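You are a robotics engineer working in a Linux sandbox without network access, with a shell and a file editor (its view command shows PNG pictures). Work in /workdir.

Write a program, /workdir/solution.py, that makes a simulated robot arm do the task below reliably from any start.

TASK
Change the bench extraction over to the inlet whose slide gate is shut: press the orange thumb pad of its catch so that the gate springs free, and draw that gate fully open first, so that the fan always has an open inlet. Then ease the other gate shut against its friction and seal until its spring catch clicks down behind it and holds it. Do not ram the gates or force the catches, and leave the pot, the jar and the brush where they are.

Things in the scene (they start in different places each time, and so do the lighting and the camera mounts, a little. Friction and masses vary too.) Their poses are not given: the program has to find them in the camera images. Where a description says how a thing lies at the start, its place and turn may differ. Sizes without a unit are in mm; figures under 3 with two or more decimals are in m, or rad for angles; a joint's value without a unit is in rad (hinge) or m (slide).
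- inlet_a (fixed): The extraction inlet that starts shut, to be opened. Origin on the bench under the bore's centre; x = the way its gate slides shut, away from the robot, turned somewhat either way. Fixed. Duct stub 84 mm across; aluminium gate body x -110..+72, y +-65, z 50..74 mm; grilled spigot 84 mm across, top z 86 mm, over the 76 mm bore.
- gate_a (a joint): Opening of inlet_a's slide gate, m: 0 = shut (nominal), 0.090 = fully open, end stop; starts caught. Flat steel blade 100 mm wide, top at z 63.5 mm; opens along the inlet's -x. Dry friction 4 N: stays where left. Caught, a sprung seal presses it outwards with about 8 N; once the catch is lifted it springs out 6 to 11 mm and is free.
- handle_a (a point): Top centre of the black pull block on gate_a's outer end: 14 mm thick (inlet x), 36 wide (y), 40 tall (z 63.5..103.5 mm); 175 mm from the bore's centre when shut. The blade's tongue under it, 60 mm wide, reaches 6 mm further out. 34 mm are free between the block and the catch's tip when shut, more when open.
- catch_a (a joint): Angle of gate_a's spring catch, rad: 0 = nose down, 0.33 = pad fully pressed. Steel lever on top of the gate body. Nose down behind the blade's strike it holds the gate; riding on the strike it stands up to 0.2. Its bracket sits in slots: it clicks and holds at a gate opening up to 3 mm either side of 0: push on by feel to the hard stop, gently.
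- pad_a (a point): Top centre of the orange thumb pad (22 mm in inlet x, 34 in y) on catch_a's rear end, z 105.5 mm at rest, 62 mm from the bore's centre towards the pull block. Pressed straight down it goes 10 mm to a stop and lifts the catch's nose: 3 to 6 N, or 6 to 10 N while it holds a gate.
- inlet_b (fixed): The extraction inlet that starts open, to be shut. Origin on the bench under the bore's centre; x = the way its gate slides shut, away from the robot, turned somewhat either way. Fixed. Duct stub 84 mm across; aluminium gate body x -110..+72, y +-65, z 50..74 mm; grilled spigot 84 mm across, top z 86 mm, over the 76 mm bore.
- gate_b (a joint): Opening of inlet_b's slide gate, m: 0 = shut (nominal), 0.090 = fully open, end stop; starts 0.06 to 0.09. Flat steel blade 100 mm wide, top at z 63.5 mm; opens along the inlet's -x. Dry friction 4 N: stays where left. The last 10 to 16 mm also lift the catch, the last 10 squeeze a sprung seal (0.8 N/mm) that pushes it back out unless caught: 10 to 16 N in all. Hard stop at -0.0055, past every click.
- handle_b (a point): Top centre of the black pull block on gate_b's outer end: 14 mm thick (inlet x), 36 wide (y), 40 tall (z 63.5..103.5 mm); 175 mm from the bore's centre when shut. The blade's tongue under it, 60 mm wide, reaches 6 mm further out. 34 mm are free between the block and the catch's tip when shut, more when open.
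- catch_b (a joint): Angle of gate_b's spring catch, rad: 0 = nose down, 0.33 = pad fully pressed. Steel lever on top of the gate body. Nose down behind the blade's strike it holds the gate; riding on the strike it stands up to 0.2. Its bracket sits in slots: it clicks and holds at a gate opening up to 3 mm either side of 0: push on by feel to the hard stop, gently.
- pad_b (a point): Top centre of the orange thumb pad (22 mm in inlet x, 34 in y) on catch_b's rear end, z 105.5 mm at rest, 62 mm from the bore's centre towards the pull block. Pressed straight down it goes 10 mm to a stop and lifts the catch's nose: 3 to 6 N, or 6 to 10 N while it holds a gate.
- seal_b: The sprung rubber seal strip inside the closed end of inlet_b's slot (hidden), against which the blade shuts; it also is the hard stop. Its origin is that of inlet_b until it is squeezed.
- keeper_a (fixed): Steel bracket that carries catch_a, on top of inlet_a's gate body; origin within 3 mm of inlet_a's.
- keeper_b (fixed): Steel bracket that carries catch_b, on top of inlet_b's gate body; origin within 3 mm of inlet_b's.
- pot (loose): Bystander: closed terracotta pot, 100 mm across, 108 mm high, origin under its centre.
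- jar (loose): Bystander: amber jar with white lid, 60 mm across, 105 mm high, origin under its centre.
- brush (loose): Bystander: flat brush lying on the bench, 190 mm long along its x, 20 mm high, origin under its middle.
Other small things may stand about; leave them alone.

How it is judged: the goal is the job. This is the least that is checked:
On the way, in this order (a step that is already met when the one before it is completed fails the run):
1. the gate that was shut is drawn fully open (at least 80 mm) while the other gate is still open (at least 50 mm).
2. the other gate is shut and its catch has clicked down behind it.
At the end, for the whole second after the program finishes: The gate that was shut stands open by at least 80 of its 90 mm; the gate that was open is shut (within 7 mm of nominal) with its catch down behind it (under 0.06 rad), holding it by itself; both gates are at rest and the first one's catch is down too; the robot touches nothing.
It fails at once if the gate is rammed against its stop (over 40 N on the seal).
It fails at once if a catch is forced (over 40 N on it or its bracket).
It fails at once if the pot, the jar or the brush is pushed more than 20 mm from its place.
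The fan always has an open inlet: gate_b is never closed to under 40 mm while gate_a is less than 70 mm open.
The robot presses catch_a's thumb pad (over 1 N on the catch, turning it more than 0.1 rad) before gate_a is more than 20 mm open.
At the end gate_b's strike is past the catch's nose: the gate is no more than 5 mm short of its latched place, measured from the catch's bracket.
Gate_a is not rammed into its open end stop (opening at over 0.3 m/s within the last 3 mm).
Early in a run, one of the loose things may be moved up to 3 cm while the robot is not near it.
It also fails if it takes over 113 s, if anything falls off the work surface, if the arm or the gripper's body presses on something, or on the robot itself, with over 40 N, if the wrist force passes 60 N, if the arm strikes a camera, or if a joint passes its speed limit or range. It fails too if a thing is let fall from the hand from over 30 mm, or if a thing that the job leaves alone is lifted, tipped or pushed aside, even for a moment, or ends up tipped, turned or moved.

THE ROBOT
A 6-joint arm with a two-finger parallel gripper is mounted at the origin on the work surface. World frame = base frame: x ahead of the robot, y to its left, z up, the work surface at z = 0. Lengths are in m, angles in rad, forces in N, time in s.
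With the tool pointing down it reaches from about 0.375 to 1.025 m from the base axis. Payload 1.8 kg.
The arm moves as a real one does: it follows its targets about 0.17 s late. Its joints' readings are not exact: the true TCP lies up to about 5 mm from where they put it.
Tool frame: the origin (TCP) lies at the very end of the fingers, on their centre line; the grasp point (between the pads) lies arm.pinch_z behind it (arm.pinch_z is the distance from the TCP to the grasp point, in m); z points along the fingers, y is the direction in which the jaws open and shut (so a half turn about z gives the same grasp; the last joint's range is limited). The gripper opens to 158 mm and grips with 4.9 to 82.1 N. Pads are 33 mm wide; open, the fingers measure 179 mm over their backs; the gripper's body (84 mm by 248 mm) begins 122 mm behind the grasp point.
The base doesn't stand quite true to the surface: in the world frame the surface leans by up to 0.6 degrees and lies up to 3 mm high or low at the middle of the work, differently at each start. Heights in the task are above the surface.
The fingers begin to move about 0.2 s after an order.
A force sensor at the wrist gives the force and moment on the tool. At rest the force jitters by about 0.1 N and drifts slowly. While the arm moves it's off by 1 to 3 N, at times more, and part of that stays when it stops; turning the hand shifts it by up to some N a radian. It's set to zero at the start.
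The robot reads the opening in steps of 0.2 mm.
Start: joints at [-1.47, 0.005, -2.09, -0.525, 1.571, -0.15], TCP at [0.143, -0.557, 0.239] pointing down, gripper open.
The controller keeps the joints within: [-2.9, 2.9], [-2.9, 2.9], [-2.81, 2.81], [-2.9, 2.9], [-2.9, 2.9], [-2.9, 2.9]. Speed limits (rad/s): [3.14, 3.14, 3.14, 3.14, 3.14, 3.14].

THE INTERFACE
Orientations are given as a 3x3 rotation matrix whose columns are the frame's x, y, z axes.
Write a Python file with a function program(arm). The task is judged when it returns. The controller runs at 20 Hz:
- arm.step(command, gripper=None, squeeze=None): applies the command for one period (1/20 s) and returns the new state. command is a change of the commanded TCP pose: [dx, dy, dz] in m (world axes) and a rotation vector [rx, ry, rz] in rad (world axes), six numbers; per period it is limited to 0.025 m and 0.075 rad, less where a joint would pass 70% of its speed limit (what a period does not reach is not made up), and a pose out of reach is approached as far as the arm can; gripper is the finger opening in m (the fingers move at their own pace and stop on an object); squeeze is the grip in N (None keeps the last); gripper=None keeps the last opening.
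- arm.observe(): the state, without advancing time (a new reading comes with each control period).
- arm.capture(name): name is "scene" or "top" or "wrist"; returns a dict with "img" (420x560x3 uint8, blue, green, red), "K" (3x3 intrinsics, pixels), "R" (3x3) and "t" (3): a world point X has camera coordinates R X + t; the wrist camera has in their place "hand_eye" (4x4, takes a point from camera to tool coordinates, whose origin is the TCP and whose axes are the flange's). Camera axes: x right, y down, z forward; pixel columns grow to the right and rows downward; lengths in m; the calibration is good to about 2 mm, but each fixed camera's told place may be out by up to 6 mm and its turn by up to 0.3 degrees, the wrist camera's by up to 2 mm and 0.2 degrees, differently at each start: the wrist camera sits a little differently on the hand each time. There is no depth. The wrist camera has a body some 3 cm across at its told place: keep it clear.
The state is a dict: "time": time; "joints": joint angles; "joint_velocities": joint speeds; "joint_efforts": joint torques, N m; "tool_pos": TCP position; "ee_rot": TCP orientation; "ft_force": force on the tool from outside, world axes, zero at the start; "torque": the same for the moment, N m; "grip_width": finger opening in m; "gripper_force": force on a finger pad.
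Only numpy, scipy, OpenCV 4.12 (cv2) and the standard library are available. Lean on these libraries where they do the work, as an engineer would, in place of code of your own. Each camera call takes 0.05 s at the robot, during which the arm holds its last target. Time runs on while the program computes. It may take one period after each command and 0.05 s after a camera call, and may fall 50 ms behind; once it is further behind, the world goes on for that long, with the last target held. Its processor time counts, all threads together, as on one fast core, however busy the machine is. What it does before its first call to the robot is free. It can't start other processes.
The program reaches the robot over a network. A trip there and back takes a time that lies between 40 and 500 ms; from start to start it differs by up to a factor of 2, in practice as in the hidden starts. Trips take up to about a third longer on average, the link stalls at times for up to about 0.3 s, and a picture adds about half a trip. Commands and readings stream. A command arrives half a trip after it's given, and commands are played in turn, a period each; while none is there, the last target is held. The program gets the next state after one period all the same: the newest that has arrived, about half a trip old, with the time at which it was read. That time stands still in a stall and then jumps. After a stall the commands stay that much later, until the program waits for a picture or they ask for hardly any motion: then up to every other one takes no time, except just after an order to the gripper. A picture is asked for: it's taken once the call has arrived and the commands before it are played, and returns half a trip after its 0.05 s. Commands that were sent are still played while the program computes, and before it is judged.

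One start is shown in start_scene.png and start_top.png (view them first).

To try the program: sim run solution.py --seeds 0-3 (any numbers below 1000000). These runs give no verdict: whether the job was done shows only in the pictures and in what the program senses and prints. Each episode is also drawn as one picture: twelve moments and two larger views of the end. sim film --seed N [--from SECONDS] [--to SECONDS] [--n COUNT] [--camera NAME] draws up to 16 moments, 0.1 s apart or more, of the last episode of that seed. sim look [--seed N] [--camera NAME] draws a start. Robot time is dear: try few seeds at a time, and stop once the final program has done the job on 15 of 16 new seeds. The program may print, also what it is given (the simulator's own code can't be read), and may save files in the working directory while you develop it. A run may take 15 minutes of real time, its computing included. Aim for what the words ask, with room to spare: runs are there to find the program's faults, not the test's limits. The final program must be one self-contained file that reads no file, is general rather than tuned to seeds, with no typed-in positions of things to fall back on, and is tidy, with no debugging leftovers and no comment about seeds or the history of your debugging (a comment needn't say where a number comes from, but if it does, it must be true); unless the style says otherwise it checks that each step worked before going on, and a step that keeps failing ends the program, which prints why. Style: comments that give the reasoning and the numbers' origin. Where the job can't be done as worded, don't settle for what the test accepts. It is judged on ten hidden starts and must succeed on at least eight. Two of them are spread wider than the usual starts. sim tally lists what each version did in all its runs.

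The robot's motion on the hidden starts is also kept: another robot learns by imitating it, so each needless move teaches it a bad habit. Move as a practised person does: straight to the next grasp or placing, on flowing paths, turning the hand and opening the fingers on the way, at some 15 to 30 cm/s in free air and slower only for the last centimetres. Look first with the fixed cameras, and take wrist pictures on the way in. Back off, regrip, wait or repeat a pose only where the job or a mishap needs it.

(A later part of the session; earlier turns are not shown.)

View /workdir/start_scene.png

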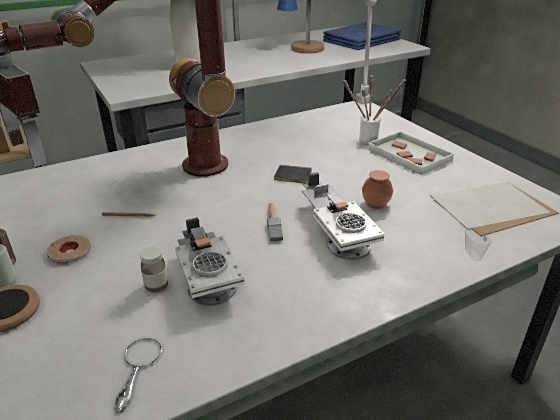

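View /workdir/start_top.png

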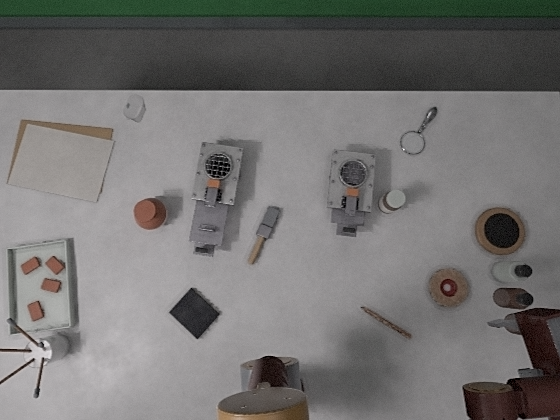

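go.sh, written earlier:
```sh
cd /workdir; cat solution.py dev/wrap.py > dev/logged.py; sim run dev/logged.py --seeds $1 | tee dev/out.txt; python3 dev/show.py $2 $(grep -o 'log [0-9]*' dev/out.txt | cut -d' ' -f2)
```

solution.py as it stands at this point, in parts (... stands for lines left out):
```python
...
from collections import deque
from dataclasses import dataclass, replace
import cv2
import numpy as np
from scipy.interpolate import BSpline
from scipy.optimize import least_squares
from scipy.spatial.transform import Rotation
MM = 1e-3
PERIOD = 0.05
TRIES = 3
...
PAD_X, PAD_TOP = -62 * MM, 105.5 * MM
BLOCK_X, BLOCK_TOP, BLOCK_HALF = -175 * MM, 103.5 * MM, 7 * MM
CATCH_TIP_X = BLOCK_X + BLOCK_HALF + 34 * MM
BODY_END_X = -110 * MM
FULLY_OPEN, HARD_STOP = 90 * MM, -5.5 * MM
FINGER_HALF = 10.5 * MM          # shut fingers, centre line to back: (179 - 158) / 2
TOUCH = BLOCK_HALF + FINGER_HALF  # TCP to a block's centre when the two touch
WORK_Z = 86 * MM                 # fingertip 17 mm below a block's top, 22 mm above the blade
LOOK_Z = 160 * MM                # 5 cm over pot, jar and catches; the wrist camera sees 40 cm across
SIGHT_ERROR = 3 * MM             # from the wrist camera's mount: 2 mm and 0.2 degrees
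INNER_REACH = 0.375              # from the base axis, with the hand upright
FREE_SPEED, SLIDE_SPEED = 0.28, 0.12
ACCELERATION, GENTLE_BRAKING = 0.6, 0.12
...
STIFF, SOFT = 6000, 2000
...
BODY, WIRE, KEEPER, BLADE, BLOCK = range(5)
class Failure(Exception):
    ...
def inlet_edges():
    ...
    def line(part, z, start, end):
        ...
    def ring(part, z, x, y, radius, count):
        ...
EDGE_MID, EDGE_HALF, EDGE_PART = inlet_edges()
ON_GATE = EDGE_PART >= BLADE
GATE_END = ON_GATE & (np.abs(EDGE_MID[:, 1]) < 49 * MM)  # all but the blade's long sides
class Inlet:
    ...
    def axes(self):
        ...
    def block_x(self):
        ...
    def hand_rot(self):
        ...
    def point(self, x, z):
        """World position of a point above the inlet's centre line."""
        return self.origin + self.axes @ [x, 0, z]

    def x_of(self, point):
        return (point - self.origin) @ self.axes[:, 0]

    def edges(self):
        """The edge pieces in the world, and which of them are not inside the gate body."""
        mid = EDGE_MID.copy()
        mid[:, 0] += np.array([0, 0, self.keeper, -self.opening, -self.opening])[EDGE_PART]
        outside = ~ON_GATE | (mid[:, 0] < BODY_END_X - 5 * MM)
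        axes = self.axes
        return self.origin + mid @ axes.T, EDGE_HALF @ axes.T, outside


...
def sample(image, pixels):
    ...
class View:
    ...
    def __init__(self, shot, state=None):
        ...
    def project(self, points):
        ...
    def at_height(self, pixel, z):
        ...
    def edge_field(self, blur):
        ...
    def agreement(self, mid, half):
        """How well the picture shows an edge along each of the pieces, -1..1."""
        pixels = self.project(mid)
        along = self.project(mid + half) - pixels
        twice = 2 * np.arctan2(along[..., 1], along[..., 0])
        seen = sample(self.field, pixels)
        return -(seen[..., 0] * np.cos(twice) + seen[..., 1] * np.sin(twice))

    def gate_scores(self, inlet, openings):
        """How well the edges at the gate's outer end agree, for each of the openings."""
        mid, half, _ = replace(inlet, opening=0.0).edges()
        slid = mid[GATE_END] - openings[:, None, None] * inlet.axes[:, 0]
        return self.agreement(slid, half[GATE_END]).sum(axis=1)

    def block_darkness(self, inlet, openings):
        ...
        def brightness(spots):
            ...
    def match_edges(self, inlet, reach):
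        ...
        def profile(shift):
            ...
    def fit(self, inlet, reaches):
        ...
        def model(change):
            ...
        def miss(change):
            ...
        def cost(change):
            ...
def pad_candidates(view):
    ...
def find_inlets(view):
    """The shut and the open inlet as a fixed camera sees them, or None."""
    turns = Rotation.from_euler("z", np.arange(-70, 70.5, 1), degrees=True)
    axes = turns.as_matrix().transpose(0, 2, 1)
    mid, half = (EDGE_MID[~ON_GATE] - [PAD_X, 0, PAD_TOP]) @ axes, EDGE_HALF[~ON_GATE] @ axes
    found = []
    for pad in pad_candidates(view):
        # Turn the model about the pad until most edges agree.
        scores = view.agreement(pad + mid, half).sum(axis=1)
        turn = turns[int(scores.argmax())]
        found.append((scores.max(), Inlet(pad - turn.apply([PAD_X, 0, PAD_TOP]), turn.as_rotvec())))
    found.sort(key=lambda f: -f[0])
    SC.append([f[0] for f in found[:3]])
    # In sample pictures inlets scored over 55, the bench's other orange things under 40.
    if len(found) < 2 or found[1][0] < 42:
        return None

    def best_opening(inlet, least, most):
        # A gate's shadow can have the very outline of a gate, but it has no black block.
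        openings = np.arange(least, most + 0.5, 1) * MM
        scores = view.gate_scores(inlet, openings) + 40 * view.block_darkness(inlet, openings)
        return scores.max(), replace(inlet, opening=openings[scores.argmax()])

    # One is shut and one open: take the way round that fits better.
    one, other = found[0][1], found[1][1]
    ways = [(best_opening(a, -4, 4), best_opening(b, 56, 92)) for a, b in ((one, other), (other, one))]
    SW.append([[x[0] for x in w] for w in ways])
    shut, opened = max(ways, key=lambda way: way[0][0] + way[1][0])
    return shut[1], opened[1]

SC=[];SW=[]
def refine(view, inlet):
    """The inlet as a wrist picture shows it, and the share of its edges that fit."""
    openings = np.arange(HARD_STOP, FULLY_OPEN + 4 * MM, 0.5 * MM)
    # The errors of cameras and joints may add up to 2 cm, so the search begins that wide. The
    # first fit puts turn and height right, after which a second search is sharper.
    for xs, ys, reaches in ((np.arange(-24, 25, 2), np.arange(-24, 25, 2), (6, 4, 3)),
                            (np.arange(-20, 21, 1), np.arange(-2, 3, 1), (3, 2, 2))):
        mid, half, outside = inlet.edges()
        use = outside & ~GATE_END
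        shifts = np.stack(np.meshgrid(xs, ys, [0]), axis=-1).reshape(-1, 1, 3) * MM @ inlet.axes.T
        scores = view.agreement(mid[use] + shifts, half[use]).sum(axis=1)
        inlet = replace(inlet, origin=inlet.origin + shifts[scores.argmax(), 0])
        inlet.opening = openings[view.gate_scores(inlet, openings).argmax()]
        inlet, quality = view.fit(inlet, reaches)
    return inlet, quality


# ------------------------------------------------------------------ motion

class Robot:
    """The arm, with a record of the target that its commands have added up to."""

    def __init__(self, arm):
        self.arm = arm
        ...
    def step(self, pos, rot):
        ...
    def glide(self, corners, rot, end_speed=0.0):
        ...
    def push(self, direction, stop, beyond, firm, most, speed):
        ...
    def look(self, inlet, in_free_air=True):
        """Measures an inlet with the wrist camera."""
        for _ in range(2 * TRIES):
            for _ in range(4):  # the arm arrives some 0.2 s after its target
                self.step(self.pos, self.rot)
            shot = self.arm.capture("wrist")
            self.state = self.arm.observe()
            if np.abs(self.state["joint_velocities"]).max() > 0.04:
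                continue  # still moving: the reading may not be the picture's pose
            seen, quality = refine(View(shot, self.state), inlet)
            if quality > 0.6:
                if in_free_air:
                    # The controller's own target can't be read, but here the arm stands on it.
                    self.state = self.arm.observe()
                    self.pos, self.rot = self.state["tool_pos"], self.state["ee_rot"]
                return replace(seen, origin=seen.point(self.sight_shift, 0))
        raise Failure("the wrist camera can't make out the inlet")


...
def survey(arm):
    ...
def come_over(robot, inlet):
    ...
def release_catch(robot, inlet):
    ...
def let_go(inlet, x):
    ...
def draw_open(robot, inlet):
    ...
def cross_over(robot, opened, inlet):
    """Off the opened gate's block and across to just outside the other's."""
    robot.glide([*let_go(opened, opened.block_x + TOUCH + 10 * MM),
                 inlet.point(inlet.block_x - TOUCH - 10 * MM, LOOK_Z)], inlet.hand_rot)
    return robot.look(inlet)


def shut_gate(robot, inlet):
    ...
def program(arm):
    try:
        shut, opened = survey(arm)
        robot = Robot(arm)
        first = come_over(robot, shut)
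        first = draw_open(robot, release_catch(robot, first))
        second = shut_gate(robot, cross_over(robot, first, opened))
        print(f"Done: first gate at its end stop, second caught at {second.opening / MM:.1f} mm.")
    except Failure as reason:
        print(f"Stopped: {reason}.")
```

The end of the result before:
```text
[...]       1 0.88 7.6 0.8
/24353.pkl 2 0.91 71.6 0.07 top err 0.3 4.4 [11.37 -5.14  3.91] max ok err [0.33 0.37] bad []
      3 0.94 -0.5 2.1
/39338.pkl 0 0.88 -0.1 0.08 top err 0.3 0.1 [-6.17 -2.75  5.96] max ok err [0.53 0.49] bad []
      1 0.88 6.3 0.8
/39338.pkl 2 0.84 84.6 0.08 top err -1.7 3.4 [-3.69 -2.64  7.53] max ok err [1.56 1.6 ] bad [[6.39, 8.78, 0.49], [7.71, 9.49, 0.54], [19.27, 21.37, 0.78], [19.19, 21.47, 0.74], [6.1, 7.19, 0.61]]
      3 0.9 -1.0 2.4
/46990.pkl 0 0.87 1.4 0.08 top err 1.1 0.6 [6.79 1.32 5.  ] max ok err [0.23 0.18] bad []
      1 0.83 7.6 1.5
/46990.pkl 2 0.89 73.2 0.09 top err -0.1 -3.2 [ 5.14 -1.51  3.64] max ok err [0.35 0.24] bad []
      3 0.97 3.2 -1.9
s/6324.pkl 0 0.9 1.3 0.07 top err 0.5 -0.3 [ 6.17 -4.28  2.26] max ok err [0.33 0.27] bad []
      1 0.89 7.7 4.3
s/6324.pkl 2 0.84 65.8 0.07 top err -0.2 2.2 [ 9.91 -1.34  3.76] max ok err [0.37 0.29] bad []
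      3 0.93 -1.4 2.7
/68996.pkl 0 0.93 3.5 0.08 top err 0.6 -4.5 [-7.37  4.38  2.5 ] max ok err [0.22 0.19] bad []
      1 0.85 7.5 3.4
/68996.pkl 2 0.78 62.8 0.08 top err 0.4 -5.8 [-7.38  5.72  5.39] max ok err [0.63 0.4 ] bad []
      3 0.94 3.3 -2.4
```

```bash
cd /workdir; cat > dev/t10.py <<'E'
import sys,pickle; sys.path.insert(0,'/workdir')
from solution import *
np.set_printoptions(precision=1,suppress=True)
L=pickle.load(open('/workdir/dev/logs/39338.pkl','rb')); p=[p for p in L['pics'] if 'fit' in p][2]
v=View(p,p['s']); j,q=refine(v,Inlet(**p['prior'])); rng=np.random.default_rng(1); ims=[]
def dr(inl):
    m,h,o=inl.edges(); im=cv2.resize(p['img'],None,fx=2,fy=2,interpolation=cv2.INTER_CUBIC)
    for a,k in zip(v.project(m),o):
        if k: cv2.circle(im,tuple((a*2).round().astype(int).tolist()),2,(0,255,0),-1)
    return im[200:680,:760]
ims=[dr(j)]
for k in range(60):
    t_=np.array([0,0,j.turn[2]+rng.uniform(-.05,.05)]); I=Inlet(j.origin*0,t_,j.opening+rng.uniform(-.007,.005)); d=rng.uniform(-1,1,3)*[.018,.018,.01]
    I.origin=j.point(PAD_X,0)-I.point(PAD_X,0)+d
    a,qa=refine(v,I); e=(a.point(-.17,.1)-j.point(-.17,.1))@j.axes*1e3
    if np.linalg.norm(e)>2: print(d@j.axes*1e3,np.degrees(t_[2]-j.turn[2]).round(1),e,round(a.opening*1e3),round(qa,2)); ims.append(dr(a))
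cv2.imwrite('dev/z.png',np.vstack([np.hstack(ims[:2]),np.hstack(ims[2:4])]))
E
python3 dev/t10.py
```

View /workdir/dev/z.png

```text
[-13.2   6.2  -7.4] 2.7 [-2.9  5.3 -7.1] 83 0.54
[16.4 -7.7 -6.8] 2.6 [-1.2  2.3 -0.9] 84 0.61
Traceback (most recent call last):
  File "/workdir/dev/t10.py", line 17, in <module>
    cv2.imwrite('dev/z.png',np.vstack([np.hstack(ims[:2]),np.hstack(ims[2:4])]))
                            ~~~~~~~~~^^^^^^^^^^^^^^^^^^^^^^^^^^^^^^^^^^^^^^^^^^
ValueError: all the input array dimensions except for the concatenation axis must match exactly, but along dimension 1, the array at index 0 has size 1520 and the array at index 1 has size 760
```

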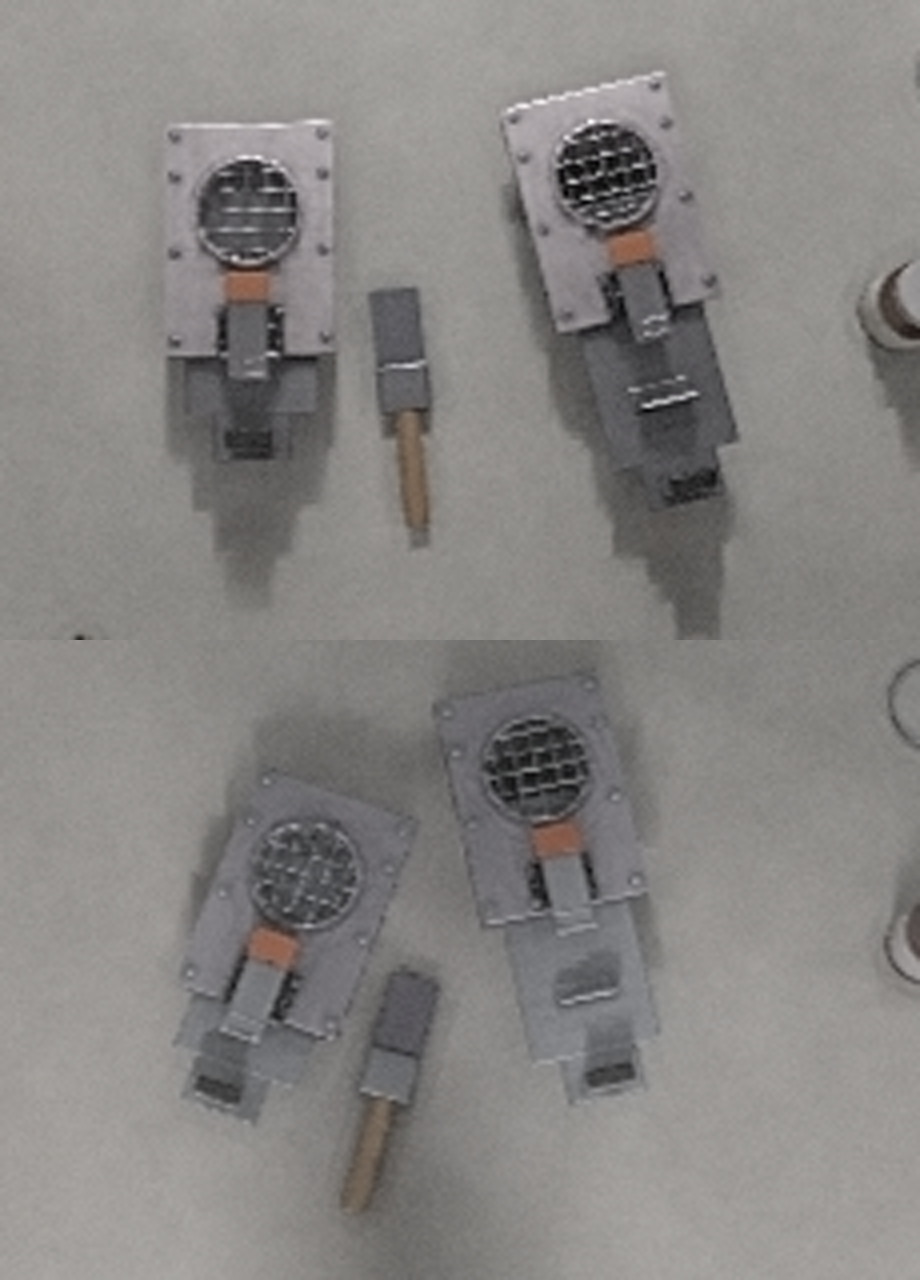

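```bash
cd /workdir; python3 - <<'E'
s=open('solution.py').read()
def rep(a,b,n=1):
    global s
    assert s.count(a)==n,(a,s.count(a)); s=s.replace(a,b)
def between(a,b,new):
    global s
    i=s.index(a); j=s.index(b,i); s=s[:i]+new+s[j:]
rep("    SC.append([f[0] for f in found[:3]])\n","")
rep("    SW.append([[x[0] for x in w] for w in ways])\n","")
rep("inlets scored over 55, the bench's other orange things under 40.","inlets scored over 50, the bench's other orange things at most 31.")
rep("found[1][0] < 42","found[1][0] < 40")
rep('''    def gate_scores(''','''    def best_shift(self, inlet, xs, ys):
        """Tries the inlet shifted by all xs and ys (mm). Returns the best score and its inlet."""
        mid, half, outside = inlet.edges()
        shifts = np.stack(np.meshgrid(xs, ys, [0]), axis=-1).reshape(-1, 1, 3) * MM @ inlet.axes.T
        scores = self.agreement(mid[outside] + shifts, half[outside]).sum(axis=1)
        return scores.max(), replace(inlet, origin=inlet.origin + shifts[scores.argmax(), 0])

    def gate_scores(''')
rep('''    def edges(self):''','''    def turned(self, yaw):
        """The inlet turned a little about the end of its body, which every picture shows."""
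        other = replace(self, turn=self.turn + [0, 0, yaw])
        return replace(other, origin=self.origin + self.point(BODY_END_X, 0) - other.point(BODY_END_X, 0))

    def edges(self):''')
between("SC=[];SW=[]","# ------------------------------------------------------------------ motion",'''
def refine(view, inlet):
    """The inlet as a wrist picture shows it, and the share of its edges that fit."""
    def slide_and_fit(inlet, reaches):
        openings = np.arange(HARD_STOP, FULLY_OPEN + 4 * MM, 0.5 * MM)
        return view.fit(replace(inlet, opening=openings[view.gate_scores(inlet, openings).argmax()]), reaches)

    # The errors of cameras and joints may add up to 2 cm and 2 degrees: search that wide first.
    grid = np.arange(-22, 23, 2)
    tries = [view.best_shift(inlet.turned(yaw), grid, grid) for yaw in np.radians([-1.8, 0, 1.8])]
    inlet, _ = slide_and_fit(max(tries, key=lambda t: t[0])[1], (6, 4, 3))
    # With turn and height put right, a second search is sharper.
    return slide_and_fit(view.best_shift(inlet, np.arange(-10, 11), np.arange(-2, 3))[1], (3, 2, 2))


''')
rep("quality > 0.6:","quality > 0.65:  # right fits score 0.75 to 0.95")
rep("""    robot.glide([*let_go(opened, opened.block_x + TOUCH + 10 * MM),
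                 inlet.point(inlet.block_x - TOUCH - 10 * MM, LOOK_Z)], inlet.hand_rot)
""","""    # From this far out the camera must be higher to see enough of the gate body.
    goal = inlet.point(inlet.block_x - TOUCH - 10 * MM, LOOK_Z + 25 * MM)
    robot.glide([*let_go(opened, opened.block_x + TOUCH + 10 * MM), goal], inlet.hand_rot)
""")
rep("""        first = draw_open(robot, release_catch(robot, first))
        second = shut_gate(robot, cross_over(robot, first, opened))
""","""        # The fixed camera is wrong in much the same way about both inlets.
        second = replace(opened, origin=opened.origin + first.origin - shut.origin)
        first = draw_open(robot, release_catch(robot, first))
        second = shut_gate(robot, cross_over(robot, first, second))
""")
open('solution.py','w').write(s)
E
OMP_NUM_THREADS=1 python3 dev/t8.py | cut -c1-220
```

```text
/18708.pkl 0 0.85 2.4 0.12 top err -0.3 0.6 [10.71  7.33  6.31] max ok err [0.16 0.15] bad []
      1 0.88 6.8 4.0
/18708.pkl 2 0.89 82.4 0.09 top err -1.0 5.6 [12.64  3.73  5.36] max ok err [0.33 0.32] bad [[0.43, 8.08, 0.8]]
      3 0.82 -2.1 2.9
/24353.pkl 0 0.9 1.5 0.1 top err 0.3 2.5 [ 7.47 -7.89  5.53] max ok err [0.21 0.18] bad []
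      1 0.88 7.6 0.8
/24353.pkl 2 0.9 71.7 0.11 top err 0.3 4.3 [11.33 -5.21  4.  ] max ok err [0.24 0.35] bad []
      3 0.94 -0.5 2.1
/39338.pkl 0 0.89 0.0 0.11 top err 0.3 -0.0 [-6.18 -2.74  5.97] max ok err [0.59 0.57] bad []
      1 0.88 6.3 0.8
/39338.pkl 2 0.84 84.7 0.11 top err -1.7 3.3 [-3.78 -2.64  7.71] max ok err [0.34 0.56] bad [[0.34, 8.76, 0.72], [0.2, 8.86, 0.74], [0.29, 8.74, 0.72], [0.38, 8.81, 0.73]]
      3 0.9 -1.0 2.4
/46990.pkl 0 0.88 1.4 0.11 top err 1.1 0.6 [6.8  1.31 5.  ] max ok err [0.32 0.28] bad []
      1 0.83 7.6 1.5
/46990.pkl 2 0.85 73.5 0.11 top err -0.1 -3.5 [ 5.18 -1.5   3.65] max ok err [0.35 0.21] bad []
      3 0.97 3.2 -1.9
s/6324.pkl 0 0.9 1.3 0.11 top err 0.5 -0.3 [ 6.17 -4.28  2.26] max ok err [0.33 0.27] bad []
      1 0.9 7.7 0.6
s/6324.pkl 2 0.84 65.8 0.11 top err -0.2 2.2 [ 9.91 -1.34  3.76] max ok err [0.2  0.19] bad []
      3 0.93 -1.4 2.7
/68996.pkl 0 0.93 3.5 0.1 top err 0.6 -4.5 [-7.37  4.38  2.5 ] max ok err [0.2  0.19] bad []
      1 0.84 7.5 -0.4
/68996.pkl 2 0.78 62.8 0.1 top err 0.4 -5.8 [-7.31  5.7   5.42] max ok err [0.42 0.26] bad []
      3 0.96 3.4 -2.4
```

```bash
cd /workdir; python3 - <<'E'
s=open('solution.py').read()
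def rep(a,b,n=1):
    global s
    assert s.count(a)==n,(a,s.count(a)); s=s.replace(a,b)
rep("""        scores = self.agreement(mid[outside] + shifts, half[outside]).sum(axis=1)
""","""        use = outside & ~(ON_GATE & (EDGE_HALF[:, 0] == 0))  # edges across the gate hang on its opening
        scores = self.agreement(mid[use] + shifts, half[use]).sum(axis=1)
""")
rep("np.arange(-10, 11), np.arange(-2, 3)","np.arange(-15, 16), np.arange(-2, 3)")
open('solution.py','w').write(s)
E
sed -i 's/range(25)/range(50)/' dev/t8.py; OMP_NUM_THREADS=1 python3 dev/t8.py | cut -c1-220 | grep pkl
```

```text
/18708.pkl 0 0.85 2.4 0.09 top err -0.3 0.6 [10.71  7.33  6.31] max ok err [0.17 0.16] bad []
/18708.pkl 2 0.91 82.3 0.09 top err -1.1 5.7 [12.69  3.72  5.42] max ok err [0.43 0.45] bad []
/24353.pkl 0 0.9 1.4 0.1 top err 0.3 2.6 [ 7.53 -7.87  5.41] max ok err [0.32 0.29] bad []
/24353.pkl 2 0.91 71.8 0.1 top err 0.3 4.2 [11.26 -5.22  4.13] max ok err [0.37 0.39] bad []
/39338.pkl 0 0.88 -0.1 0.1 top err 0.3 0.1 [-6.17 -2.75  5.96] max ok err [0.61 0.58] bad []
/39338.pkl 2 0.84 84.7 0.11 top err -1.7 3.3 [-3.78 -2.64  7.71] max ok err [0.63 0.56] bad []
/46990.pkl 0 0.88 1.4 0.09 top err 1.1 0.6 [6.8  1.31 5.  ] max ok err [0.27 0.24] bad []
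/46990.pkl 2 0.89 73.2 0.1 top err -0.1 -3.2 [ 5.14 -1.51  3.64] max ok err [0.36 0.2 ] bad []
s/6324.pkl 0 0.9 1.3 0.1 top err 0.5 -0.3 [ 6.17 -4.28  2.26] max ok err [0.37 0.31] bad []
s/6324.pkl 2 0.84 65.8 0.09 top err -0.2 2.2 [ 9.91 -1.34  3.76] max ok err [0.19 0.14] bad []
/68996.pkl 0 0.93 3.5 0.08 top err 0.6 -4.5 [-7.37  4.38  2.5 ] max ok err [0.19 0.17] bad []
/68996.pkl 2 0.78 62.8 0.11 top err 0.4 -5.8 [-7.31  5.7   5.42] max ok err [0.29 0.29] bad []
```

```bash
cd /workdir; sed -n '1,50p;225,500p' solution.py; awk 'length>105{print FILENAME": "FNR": "length}' solution.py
```

```bash
cd /workdir; bash dev/go.sh 139,90,138
```

```text
"""Change the bench extraction over: unlatch and open the shut gate, then shut the other.

The fingers stay shut and serve as one flat finger, its backs facing along the gate's
travel: it presses the thumb pad, hooks behind one pull block and pushes on the other.
Touching one side only, it cannot bind a blade in its slot as a grip might.

The inlets are found by matching a model of their edges, first in a fixed camera's picture,
then in a wrist picture on the way in, which also cancels the error of the joint readings.
Forces are reported up to a second late, too late to stop a stiff arm by. So near a stop the
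target is never more than a few millimetres ahead of where the arm was last seen to be.
"""
from collections import deque
from dataclasses import dataclass, replace

import cv2
import numpy as np
from scipy.interpolate import BSpline
from scipy.optimize import least_squares
from scipy.spatial.transform import Rotation

MM = 1e-3
PERIOD = 0.05
TRIES = 3

# In the inlet's frame (x = the way its gate shuts), from the task's description.
PAD_X, PAD_TOP = -62 * MM, 105.5 * MM
BLOCK_X, BLOCK_TOP, BLOCK_HALF = -175 * MM, 103.5 * MM, 7 * MM
CATCH_TIP_X = BLOCK_X + BLOCK_HALF + 34 * MM
BODY_END_X = -110 * MM
FULLY_OPEN, HARD_STOP = 90 * MM, -5.5 * MM

FINGER_HALF = 10.5 * MM          # shut fingers, centre line to back: (179 - 158) / 2
TOUCH = BLOCK_HALF + FINGER_HALF  # TCP to a block's centre when the two touch
WORK_Z = 86 * MM                 # fingertip 17 mm below a block's top, 22 mm above the blade
LOOK_Z = 160 * MM                # 5 cm over pot, jar and catches; the wrist camera sees 40 cm across
SIGHT_ERROR = 3 * MM             # from the wrist camera's mount: 2 mm and 0.2 degrees
INNER_REACH = 0.375              # from the base axis, with the hand upright

FREE_SPEED, SLIDE_SPEED = 0.28, 0.12
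ACCELERATION, GENTLE_BRAKING = 0.6, 0.12
# N/m, measured at the TCP: with the fingertip sticking to what it pushes, and sliding on it.
STIFF, SOFT = 6000, 2000

# Parts of the model. WIRE is thin bright lines rather than edges; BLADE and BLOCK are the gate.
BODY, WIRE, KEEPER, BLADE, BLOCK = range(5)


class Failure(Exception):
    """A step went wrong, and trying again did not mend it."""

        """Looks across each piece, up to `reach` pixels, for the edge that belongs to it."""
        mid, half, outside = inlet.edges()
        pixels = self.project(mid)
        along = self.project(mid + half) - pixels
        normal = along[:, ::-1] * [1, -1] / np.linalg.norm(along, axis=1, keepdims=True)
        offsets = np.arange(-reach, reach + 0.01, 0.25)
        spine = pixels[:, None] + along[:, None] * np.linspace(-0.8, 0.8, 5)[:, None]

        def profile(shift):
            across = normal[:, None, None] * (offsets + shift)[:, None]
            return sample(self.log, spine[:, :, None] + across).mean(axis=1)

        step = np.linalg.norm(profile(0.5) - profile(-0.5), axis=-1) / np.sqrt(3)
        ridge = (profile(0) - np.maximum(profile(2), profile(-2))).mean(axis=-1) / 2
        contrast = np.where(EDGE_PART[:, None] == WIRE, ridge, step)
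        best = np.argmax(contrast * np.exp(-0.5 * (offsets / reach) ** 2), axis=1)  # near ones first
        strength = contrast[np.arange(len(best)), best]
        visible = outside & (sample(self.clear, pixels) > 0.99)
        found = visible & (strength > 0.015) & (best > 0) & (best < len(offsets) - 1)
        # The block is easy to find, but where its rounded rim shows depends on the light.
        weight = found * np.minimum(strength / 0.06, 1) * np.where(EDGE_PART == BLOCK, 0.3, 1)
        return pixels + normal * offsets[best, None], normal, weight, visible

    def fit(self, inlet, reaches):
        """Fits the model to the edges near it, in rounds that look less and less far.

        Returns the fitted inlet and the share of its visible edges found within a pixel.
        """
        start = np.r_[inlet.origin, inlet.turn, inlet.opening, inlet.keeper]
        slack = np.array([5 * MM, 5 * MM, 6 * MM, 0.007, 0.007, 0.03, 4 * MM, 3 * MM])  # likely errors

        def model(change):
            p = start + change * slack
            return Inlet(p[:3], p[3:6], p[6], p[7])

        def miss(change):
            return np.sum((self.project(model(change).edges()[0]) - target) * normal, axis=1)

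        def cost(change):
            # A wrongly matched piece levels off instead of dragging the fit along.
            off = miss(change)
            return np.r_[weight * off / np.hypot(1, 2.5 * off / reach), change]

        change = np.zeros(8)
        for reach in reaches:
            target, normal, weight, visible = self.match_edges(model(change), reach)
            change = least_squares(cost, change, max_nfev=6).x
        return model(change), np.sum((weight > 0) & (np.abs(miss(change)) < 1)) / max(visible.sum(), 1)


def pad_candidates(view):
    """Where the orange patches of a thumb pad's size would be, were they at a pad's height."""
    b, g, r = cv2.split(cv2.GaussianBlur(view.image.astype(np.float32), (0, 0), 0.7))
    warmth = (r - b) / (r + g + b + 30)
    # Pads measure about 0.2; the median is the bench, which shows the light's own tint.
    orange = (warmth - np.median(warmth) > 0.08) & (r - g > 0.4 * (r - b))
    _, _, stats, centres = cv2.connectedComponentsWithStats(orange.astype(np.uint8))
    outline = np.array([[0, 0, 0], [22, 0, 0], [22, 34, 0], [0, 34, 0]]) * MM
    for area, centre in zip(stats[1:, cv2.CC_STAT_AREA], centres[1:]):
        pad = view.at_height(centre, PAD_TOP)
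        size = area / cv2.contourArea(view.project(pad + outline).astype(np.float32))
        if 0.25 < size < 2.2 and INNER_REACH < np.hypot(*pad[:2]) < 1.025:  # and within the arm's reach
            yield pad


def find_inlets(view):
    """The shut and the open inlet as a fixed camera sees them, or None."""
    turns = Rotation.from_euler("z", np.arange(-70, 70.5, 1), degrees=True)
    axes = turns.as_matrix().transpose(0, 2, 1)
    mid, half = (EDGE_MID[~ON_GATE] - [PAD_X, 0, PAD_TOP]) @ axes, EDGE_HALF[~ON_GATE] @ axes
    found = []
    for pad in pad_candidates(view):
        # Turn the model about the pad until most edges agree.
        scores = view.agreement(pad + mid, half).sum(axis=1)
        turn = turns[int(scores.argmax())]
        found.append((scores.max(), Inlet(pad - turn.apply([PAD_X, 0, PAD_TOP]), turn.as_rotvec())))
    found.sort(key=lambda f: -f[0])
    # In sample pictures inlets scored over 50, the bench's other orange things at most 31.
    if len(found) < 2 or found[1][0] < 40:
        return None

    def best_opening(inlet, least, most):
        # A gate's shadow can have the very outline of a gate, but it has no black block.
        openings = np.arange(least, most + 0.5, 1) * MM
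        scores = view.gate_scores(inlet, openings) + 40 * view.block_darkness(inlet, openings)
        return scores.max(), replace(inlet, opening=openings[scores.argmax()])

    # One is shut and one open: take the way round that fits better.
    one, other = found[0][1], found[1][1]
    ways = [(best_opening(a, -4, 4), best_opening(b, 56, 92)) for a, b in ((one, other), (other, one))]
    shut, opened = max(ways, key=lambda way: way[0][0] + way[1][0])
    return shut[1], opened[1]


def refine(view, inlet):
    """The inlet as a wrist picture shows it, and the share of its edges that fit."""
    def slide_and_fit(inlet, reaches):
        openings = np.arange(HARD_STOP, FULLY_OPEN + 4 * MM, 0.5 * MM)
        return view.fit(replace(inlet, opening=openings[view.gate_scores(inlet, openings).argmax()]), reaches)

    # The errors of cameras and joints may add up to 2 cm and 2 degrees: search that wide first.
    grid = np.arange(-22, 23, 2)
    tries = [view.best_shift(inlet.turned(yaw), grid, grid) for yaw in np.radians([-1.8, 0, 1.8])]
    inlet, _ = slide_and_fit(max(tries, key=lambda t: t[0])[1], (6, 4, 3))
    # With turn and height put right, a second search is sharper.
    return slide_and_fit(view.best_shift(inlet, np.arange(-15, 16), np.arange(-2, 3))[1], (3, 2, 2))


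# ------------------------------------------------------------------ motion

class Robot:
    """The arm, with a record of the target that its commands have added up to."""

    def __init__(self, arm):
        self.arm = arm
        self.state = arm.observe()
        self.pos, self.rot = self.state["tool_pos"], self.state["ee_rot"]
        self.speed = 0.0
        self.sight_shift = 0.0  # how far along an inlet's x things are felt from where they are seen
        self.targets = deque([self.pos] * 40, maxlen=40)  # newest first
        self.delays = deque([20], maxlen=10)              # periods from a target to its reading

    def step(self, pos, rot):
        command = np.r_[pos - self.pos, Rotation.from_matrix(rot @ self.rot.T).as_rotvec()]
        self.speed = np.linalg.norm(command[:3]) / PERIOD
        self.pos, self.rot = pos, rot
        self.targets.appendleft(pos)
        before = self.state["tool_pos"]
        # The fingers shut during the first move; 40 N is more than anything pushes on them.
        self.state = self.arm.step(command, gripper=0.0, squeeze=40)
        now = self.state["tool_pos"]
        if np.linalg.norm(now - before) > 3 * MM:  # fast enough to tell which target this answers
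            self.delays.append(np.argmin(np.linalg.norm(np.array(self.targets) - now, axis=1)))

    def glide(self, corners, rot, end_speed=0.0):
        """Moves to the last of `corners`, rounding off the others and turning on the way."""
        points = np.array([self.pos, *corners])
        degree = min(2, len(corners))
        knots = np.r_[np.zeros(degree), np.linspace(0, 1, len(points) - degree + 1), np.ones(degree)]
        path = BSpline(knots, points, degree)(np.linspace(0, 1, 300))
        moves = np.diff(path, axis=0)
        lengths = np.linalg.norm(moves, axis=1) + 1e-9
        along = np.r_[0, np.cumsum(lengths)]
        turn, start_rot = Rotation.from_matrix(rot @ self.rot.T).as_rotvec(), self.rot

        # The speed that the bends and the hand's turn allow (the eased turn below peaks at 1.5
        # times its mean; 1 rad/s is well inside the controller's limit) ...
        bend = np.linalg.norm(np.diff(moves / lengths[:, None], axis=0), axis=1) / lengths[1:]
        allowed = np.r_[self.speed ** 2, ACCELERATION / (bend + 1e-9), end_speed ** 2]
        allowed = np.minimum(allowed, min(FREE_SPEED, along[-1] / (1.5 * np.linalg.norm(turn) + 1e-9)) ** 2)
        # ... and, from that, what can be reached and braked from in time.
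        speeds = np.sqrt(np.min(allowed + 2 * ACCELERATION * np.abs(along[:, None] - along), axis=1))
        times = np.r_[0, np.cumsum(2 * lengths / (speeds[1:] + speeds[:-1]))]

        for time in np.linspace(0, times[-1], int(np.ceil(times[-1] / PERIOD)) + 1)[1:]:
            done = np.interp(time, times, along) / along[-1]
            self.step(np.array([np.interp(time, times, axis) for axis in path.T]),
                      Rotation.from_rotvec(turn * done * done * (3 - 2 * done)).as_matrix() @ start_rot)
        self.speed = end_speed

    def push(self, direction, stop, beyond, firm, most, speed):
        """Pushes along `direction` towards a stop that is expected with the TCP at `stop`.

        The target only goes so far that, were the stop right at the end of what is known to be
        free, the force would rise to about `most`. Returns True once `firm` is felt, False once
        the target is `beyond` past the expected stop.
        """
        bias = self.state["ft_force"]
        read_at = None
        for _ in range(round(10 / PERIOD)):
            target = (self.pos - stop) @ direction
            seen = (self.state["tool_pos"] - stop) @ direction
            force = (bias - self.state["ft_force"]) @ direction
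            if force > (firm if seen > -2 * SIGHT_ERROR else most):  # a bump on the way isn't the stop
                return True
            if target > beyond - 1e-6:
                break
            if self.state["time"] != read_at:  # no further while the link stalls
                read_at = self.state["time"]
                answered = (self.targets[max(self.delays)] - stop) @ direction
                give = np.clip(answered - seen, 0, max(force, 0) / SOFT)  # how far the arm yields
                limit = max(seen, -SIGHT_ERROR) + give + (most - force) / STIFF
            room = max(limit - target, 0)
            # Taking up the room over 0.3 s keeps the last millimetres from going in jerks.
            rate = min(speed, self.speed + ACCELERATION * PERIOD, np.sqrt(2 * GENTLE_BRAKING * room), room / 0.3)
            self.step(self.pos + direction * min(rate * PERIOD, beyond - target), self.rot)
        return False

    def look(self, inlet, in_free_air=True):
        """Measures an inlet with the wrist camera."""
        for _ in range(2 * TRIES):
            for _ in range(4):  # the arm arrives some 0.2 s after its target
                self.step(self.pos, self.rot)
            shot = self.arm.capture("wrist")
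            self.state = self.arm.observe()
            if np.abs(self.state["joint_velocities"]).max() > 0.04:
                continue  # still moving: the reading may not be the picture's pose
            seen, quality = refine(View(shot, self.state), inlet)
            if quality > 0.65:  # right fits score 0.75 to 0.95
                if in_free_air:
                    # The controller's own target can't be read, but here the arm stands on it.
                    self.state = self.arm.observe()
                    self.pos, self.rot = self.state["tool_pos"], self.state["ee_rot"]
                return replace(seen, origin=seen.point(self.sight_shift, 0))
        raise Failure("the wrist camera can't make out the inlet")


# ------------------------------------------------------------------ the job

def survey(arm):
    """Finds the shut and the open inlet with the fixed cameras."""
    for camera in ("top", "top", "scene"):
        inlets = find_inlets(View(arm.capture(camera)))
        if inlets:
            return inlets
    raise Failure("the fixed cameras don't show one shut and one open inlet")


def come_over(robot, inlet):
    """From the start to just short of the shut inlet's pad, where the fingers don't hide it."""
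    goal = inlet.point(PAD_X - 28 * MM, LOOK_Z)
    middle = (robot.pos + goal) / 2
    # Bow outwards if a straight line would graze the inner edge of the arm's reach.
    middle[:2] *= max(1, 2 * 0.43 / np.hypot(*middle[:2]) - 1)
    robot.glide([middle, goal], inlet.hand_rot)
    return robot.look(inlet)


def release_catch(robot, inlet):
    """Presses the thumb pad until the gate is seen to have sprung out. Ends on the pad."""
    # The pad tilts as it goes down and then bears on the fingertip's edge nearest the pivot.
    # That edge is put just past the pad's centre, where the stroke is about 9 mm.
    x = PAD_X + inlet.keeper + FINGER_HALF - 3 * MM
    robot.glide([inlet.point(x, PAD_TOP + 35 * MM), inlet.point(x, PAD_TOP + 12 * MM)],
                inlet.hand_rot, end_speed=0.04)
    for attempt in range(TRIES):
        robot.push(-inlet.axes[:, 2], inlet.point(x, PAD_TOP - 9.5 * MM), beyond=attempt * 2 * MM,
                   firm=15, most=24, speed=0.04)
        seen = robot.look(inlet, in_free_air=False)
        if seen.opening - inlet.opening > 2 * MM:  # from at most 3 mm open to at least 6
            return replace(inlet, opening=seen.opening)
    raise Failure("the gate doesn't spring free when its pad is pressed")


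def let_go(inlet, x):
    """Corners for leaving a block: straight back to x first, so as not to rub on it, then up."""
    return [inlet.point(x, z) for z in (WORK_Z, WORK_Z + 8 * MM, LOOK_Z)]


def draw_open(robot, inlet):
    """Hooks behind the pull block and draws the gate to its end stop. Ends against the block."""
    end_x = BLOCK_X - FULLY_OPEN + TOUCH
    for _ in range(TRIES):
        end = inlet.point(end_x, WORK_Z)
        # Where the stroke ends close to the base, leaning the long hand outwards gives the elbow room.
        lean = np.clip((INNER_REACH - np.hypot(*end[:2])) / 0.4, 0, 0.15)
        rot = Rotation.from_rotvec(lean * inlet.axes[:, 1]).as_matrix() @ inlet.hand_rot
        # Over the catch, which stands up to 115 mm when lifted, and down into the gap behind the
        # block: in its middle if it is narrow, else 10 mm from the block.
        x = min((CATCH_TIP_X + inlet.keeper + inlet.block_x + BLOCK_HALF) / 2, inlet.block_x + TOUCH + 10 * MM)
        robot.glide([inlet.point(inlet.x_of(robot.pos), 140 * MM), inlet.point(x, 140 * MM),
                     inlet.point(x, WORK_Z), inlet.point(x - 8 * MM, WORK_Z)], rot, end_speed=0.04)
        # Sliding takes 4 N and the sensor may be 3 N off: 11 N is the stop.
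        stopped = robot.push(-inlet.axes[:, 0], end, beyond=10 * MM, firm=11, most=21, speed=SLIDE_SPEED)
        reached = inlet.x_of(robot.state["tool_pos"])
        if stopped and reached < end_x + 5 * MM:
            # The stop's place is known, so it shows the camera's error (contacts yield about 0.7 mm).
            robot.sight_shift = np.clip(reached - end_x + 0.7 * MM, -SIGHT_ERROR, SIGHT_ERROR)
            return replace(inlet, opening=FULLY_OPEN)
        robot.glide(let_go(inlet, reached + 8 * MM), inlet.hand_rot)
        inlet = robot.look(inlet)
    raise Failure("the gate can't be drawn to its end stop")


def cross_over(robot, opened, inlet):
    """Off the opened gate's block and across to just outside the other's."""
solution.py: 130: 106
solution.py: 323: 110
solution.py: 374: 108
solution.py: 409: 113
solution.py: 484: 111
```

```text
seed 139: ran (24.42 s, 0.47 s of it while the program computed)
  peaks (forces smoothed over 0.04 s; joint_speed as a share of its limit): {'wrist_N': 39.55, 'joint_speed': 0.29}
  printed:
    Done: first gate at its end stop, second caught at 3.3 mm.
    log 48556
seed 90: ran (22.02 s, 0.49 s of it while the program computed)
  peaks (forces smoothed over 0.04 s; joint_speed as a share of its limit): {'wrist_N': 34.77, 'joint_speed': 0.4}
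  printed:
    Done: first gate at its end stop, second caught at -0.6 mm.
    log 65965
seed 138: ran (25.25 s, 0.46 s of it while the program computed)
  peaks (forces smoothed over 0.04 s; joint_speed as a share of its limit): {'wrist_N': 32.9, 'joint_speed': 0.25}
  printed:
    Done: first gate at its end stop, second caught at 2.7 mm.
    log 23786
seed 90 drawn, picture: /workdir/pics/film_12_90.png
seed 138 drawn, picture: /workdir/pics/film_12_138.png
seed 139 drawn, picture: /workdir/pics/film_12_139.png
3 run
== 48556
 pic top 0 0.39 jv 0.006
 pic wrist 70 4.76 jv 0.005 [621.1 137.7  -3.9] [0.4 0.4 3. ] g=1.7 k=-0.2 q=0.90 moved [-7.4  6.3 -3.9]
 pic wrist 106 7.3 jv 0.001 [619.7 137.8  -3.3] [0.7 0.9 3.1] g=7.3 k=3.7 q=0.89 moved [-1.4  0.1  0.5]
 pic wrist 246 15.09 jv 0.01 [ 657.9 -140.3   -3.8] [-0.1  0.4 15. ] g=69.3 k=-2.1 q=0.87 moved [ 1.4 -5.   0. ]
 pic wrist 385 22.82 jv 0.009 [ 656.6 -135.    -4.6] [ 0.2  0.8 15.1] g=3.3 k=-2.1 q=0.92 moved [-0.7  5.5 -0.8]
 min r 0.385 min q3 -2.68 q6 1.61
 push False t=5.5 n=20 Fmax=6.1 at x=-3.7 cmdmax=-0.0 |F|max=9.3 bias=-0.1
 push True t=8.7 n=64 Fmax=27.4 at x=1.4 cmdmax=3.8 |F|max=40.1 bias=-1.0
 push True t=16.1 n=98 Fmax=22.4 at x=1.0 cmdmax=8.0 |F|max=33.8 bias=-0.7
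== 65965
 pic top 0 0.4 jv 0.007
 pic wrist 68 4.35 jv 0.013 [612.9  72.5  -3.6] [  0.2   0.3 -20.8] g=0.7 k=-1.7 q=0.91 moved [-2.5  4.8 -3.6]
 pic wrist 106 6.86 jv 0.001 [613.   71.6  -4.2] [  0.2  -0.4 -21. ] g=7.0 k=-0.6 q=0.84 moved [ 0.1 -0.8 -0.6]
 pic wrist 239 14.14 jv 0.014 [ 693.2 -107.7   -5.4] [-0.1  0.3 11.1] g=67.6 k=0.2 q=0.90 moved [-2.3 -3.6 -1.8]
 pic wrist 352 20.47 jv 0.028 [ 692.4 -104.5   -2. ] [ 0.1  0.5 11.2] g=-0.6 k=0.0 q=0.88 moved [-1.1  3.2  3.4]
 min r 0.407 min q3 -2.63 q6 2.12
 push False t=5.1 n=22 Fmax=6.6 at x=-3.2 cmdmax=-0.0 |F|max=9.2 bias=-0.2
 push True t=8.4 n=59 Fmax=20.4 at x=0.4 cmdmax=2.5 |F|max=28.4 bias=2.2
 push True t=15.1 n=72 Fmax=25.6 at x=0.3 cmdmax=6.1 |F|max=35.2 bias=-0.2
== 23786
 pic top 0 0.47 jv 0.005
 pic wrist 79 5.14 jv 0.008 [679.  289.1  -9.7] [ 0.   0.5 31.2] g=2.0 k=-0.6 q=0.84 moved [ 1.1  6.6 -9.7]
 pic wrist 116 7.78 jv 0.001 [677.  287.6  -8.5] [-0.   0.8 31.4] g=6.3 k=-0.2 q=0.86 moved [-2.  -1.5  1.2]
 pic wrist 304 17.94 jv 0.008 [ 649.1 -250.2   -7.6] [  0.1  -0.1 -20.3] g=67.3 k=-1.2 q=0.86 moved [-0.  -8.8  2.1]
 pic wrist 401 23.65 jv 0.005 [ 648.5 -247.3   -6.8] [  0.3   0.2 -20.1] g=2.7 k=-1.5 q=0.93 moved [2.2 1.9 0.8]
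 min r 0.423 min q3 -2.6 q6 1.44
 push False t=5.9 n=19 Fmax=4.9 at x=-9.4 cmdmax=-0.0 |F|max=7.6 bias=0.5
 push True t=9.2 n=112 Fmax=15.9 at x=5.1 cmdmax=8.1 |F|max=22.3 bias=0.9
 push True t=18.9 n=56 Fmax=26.2 at x=-1.5 cmdmax=3.3 |F|max=32.4 bias=-0.5
```

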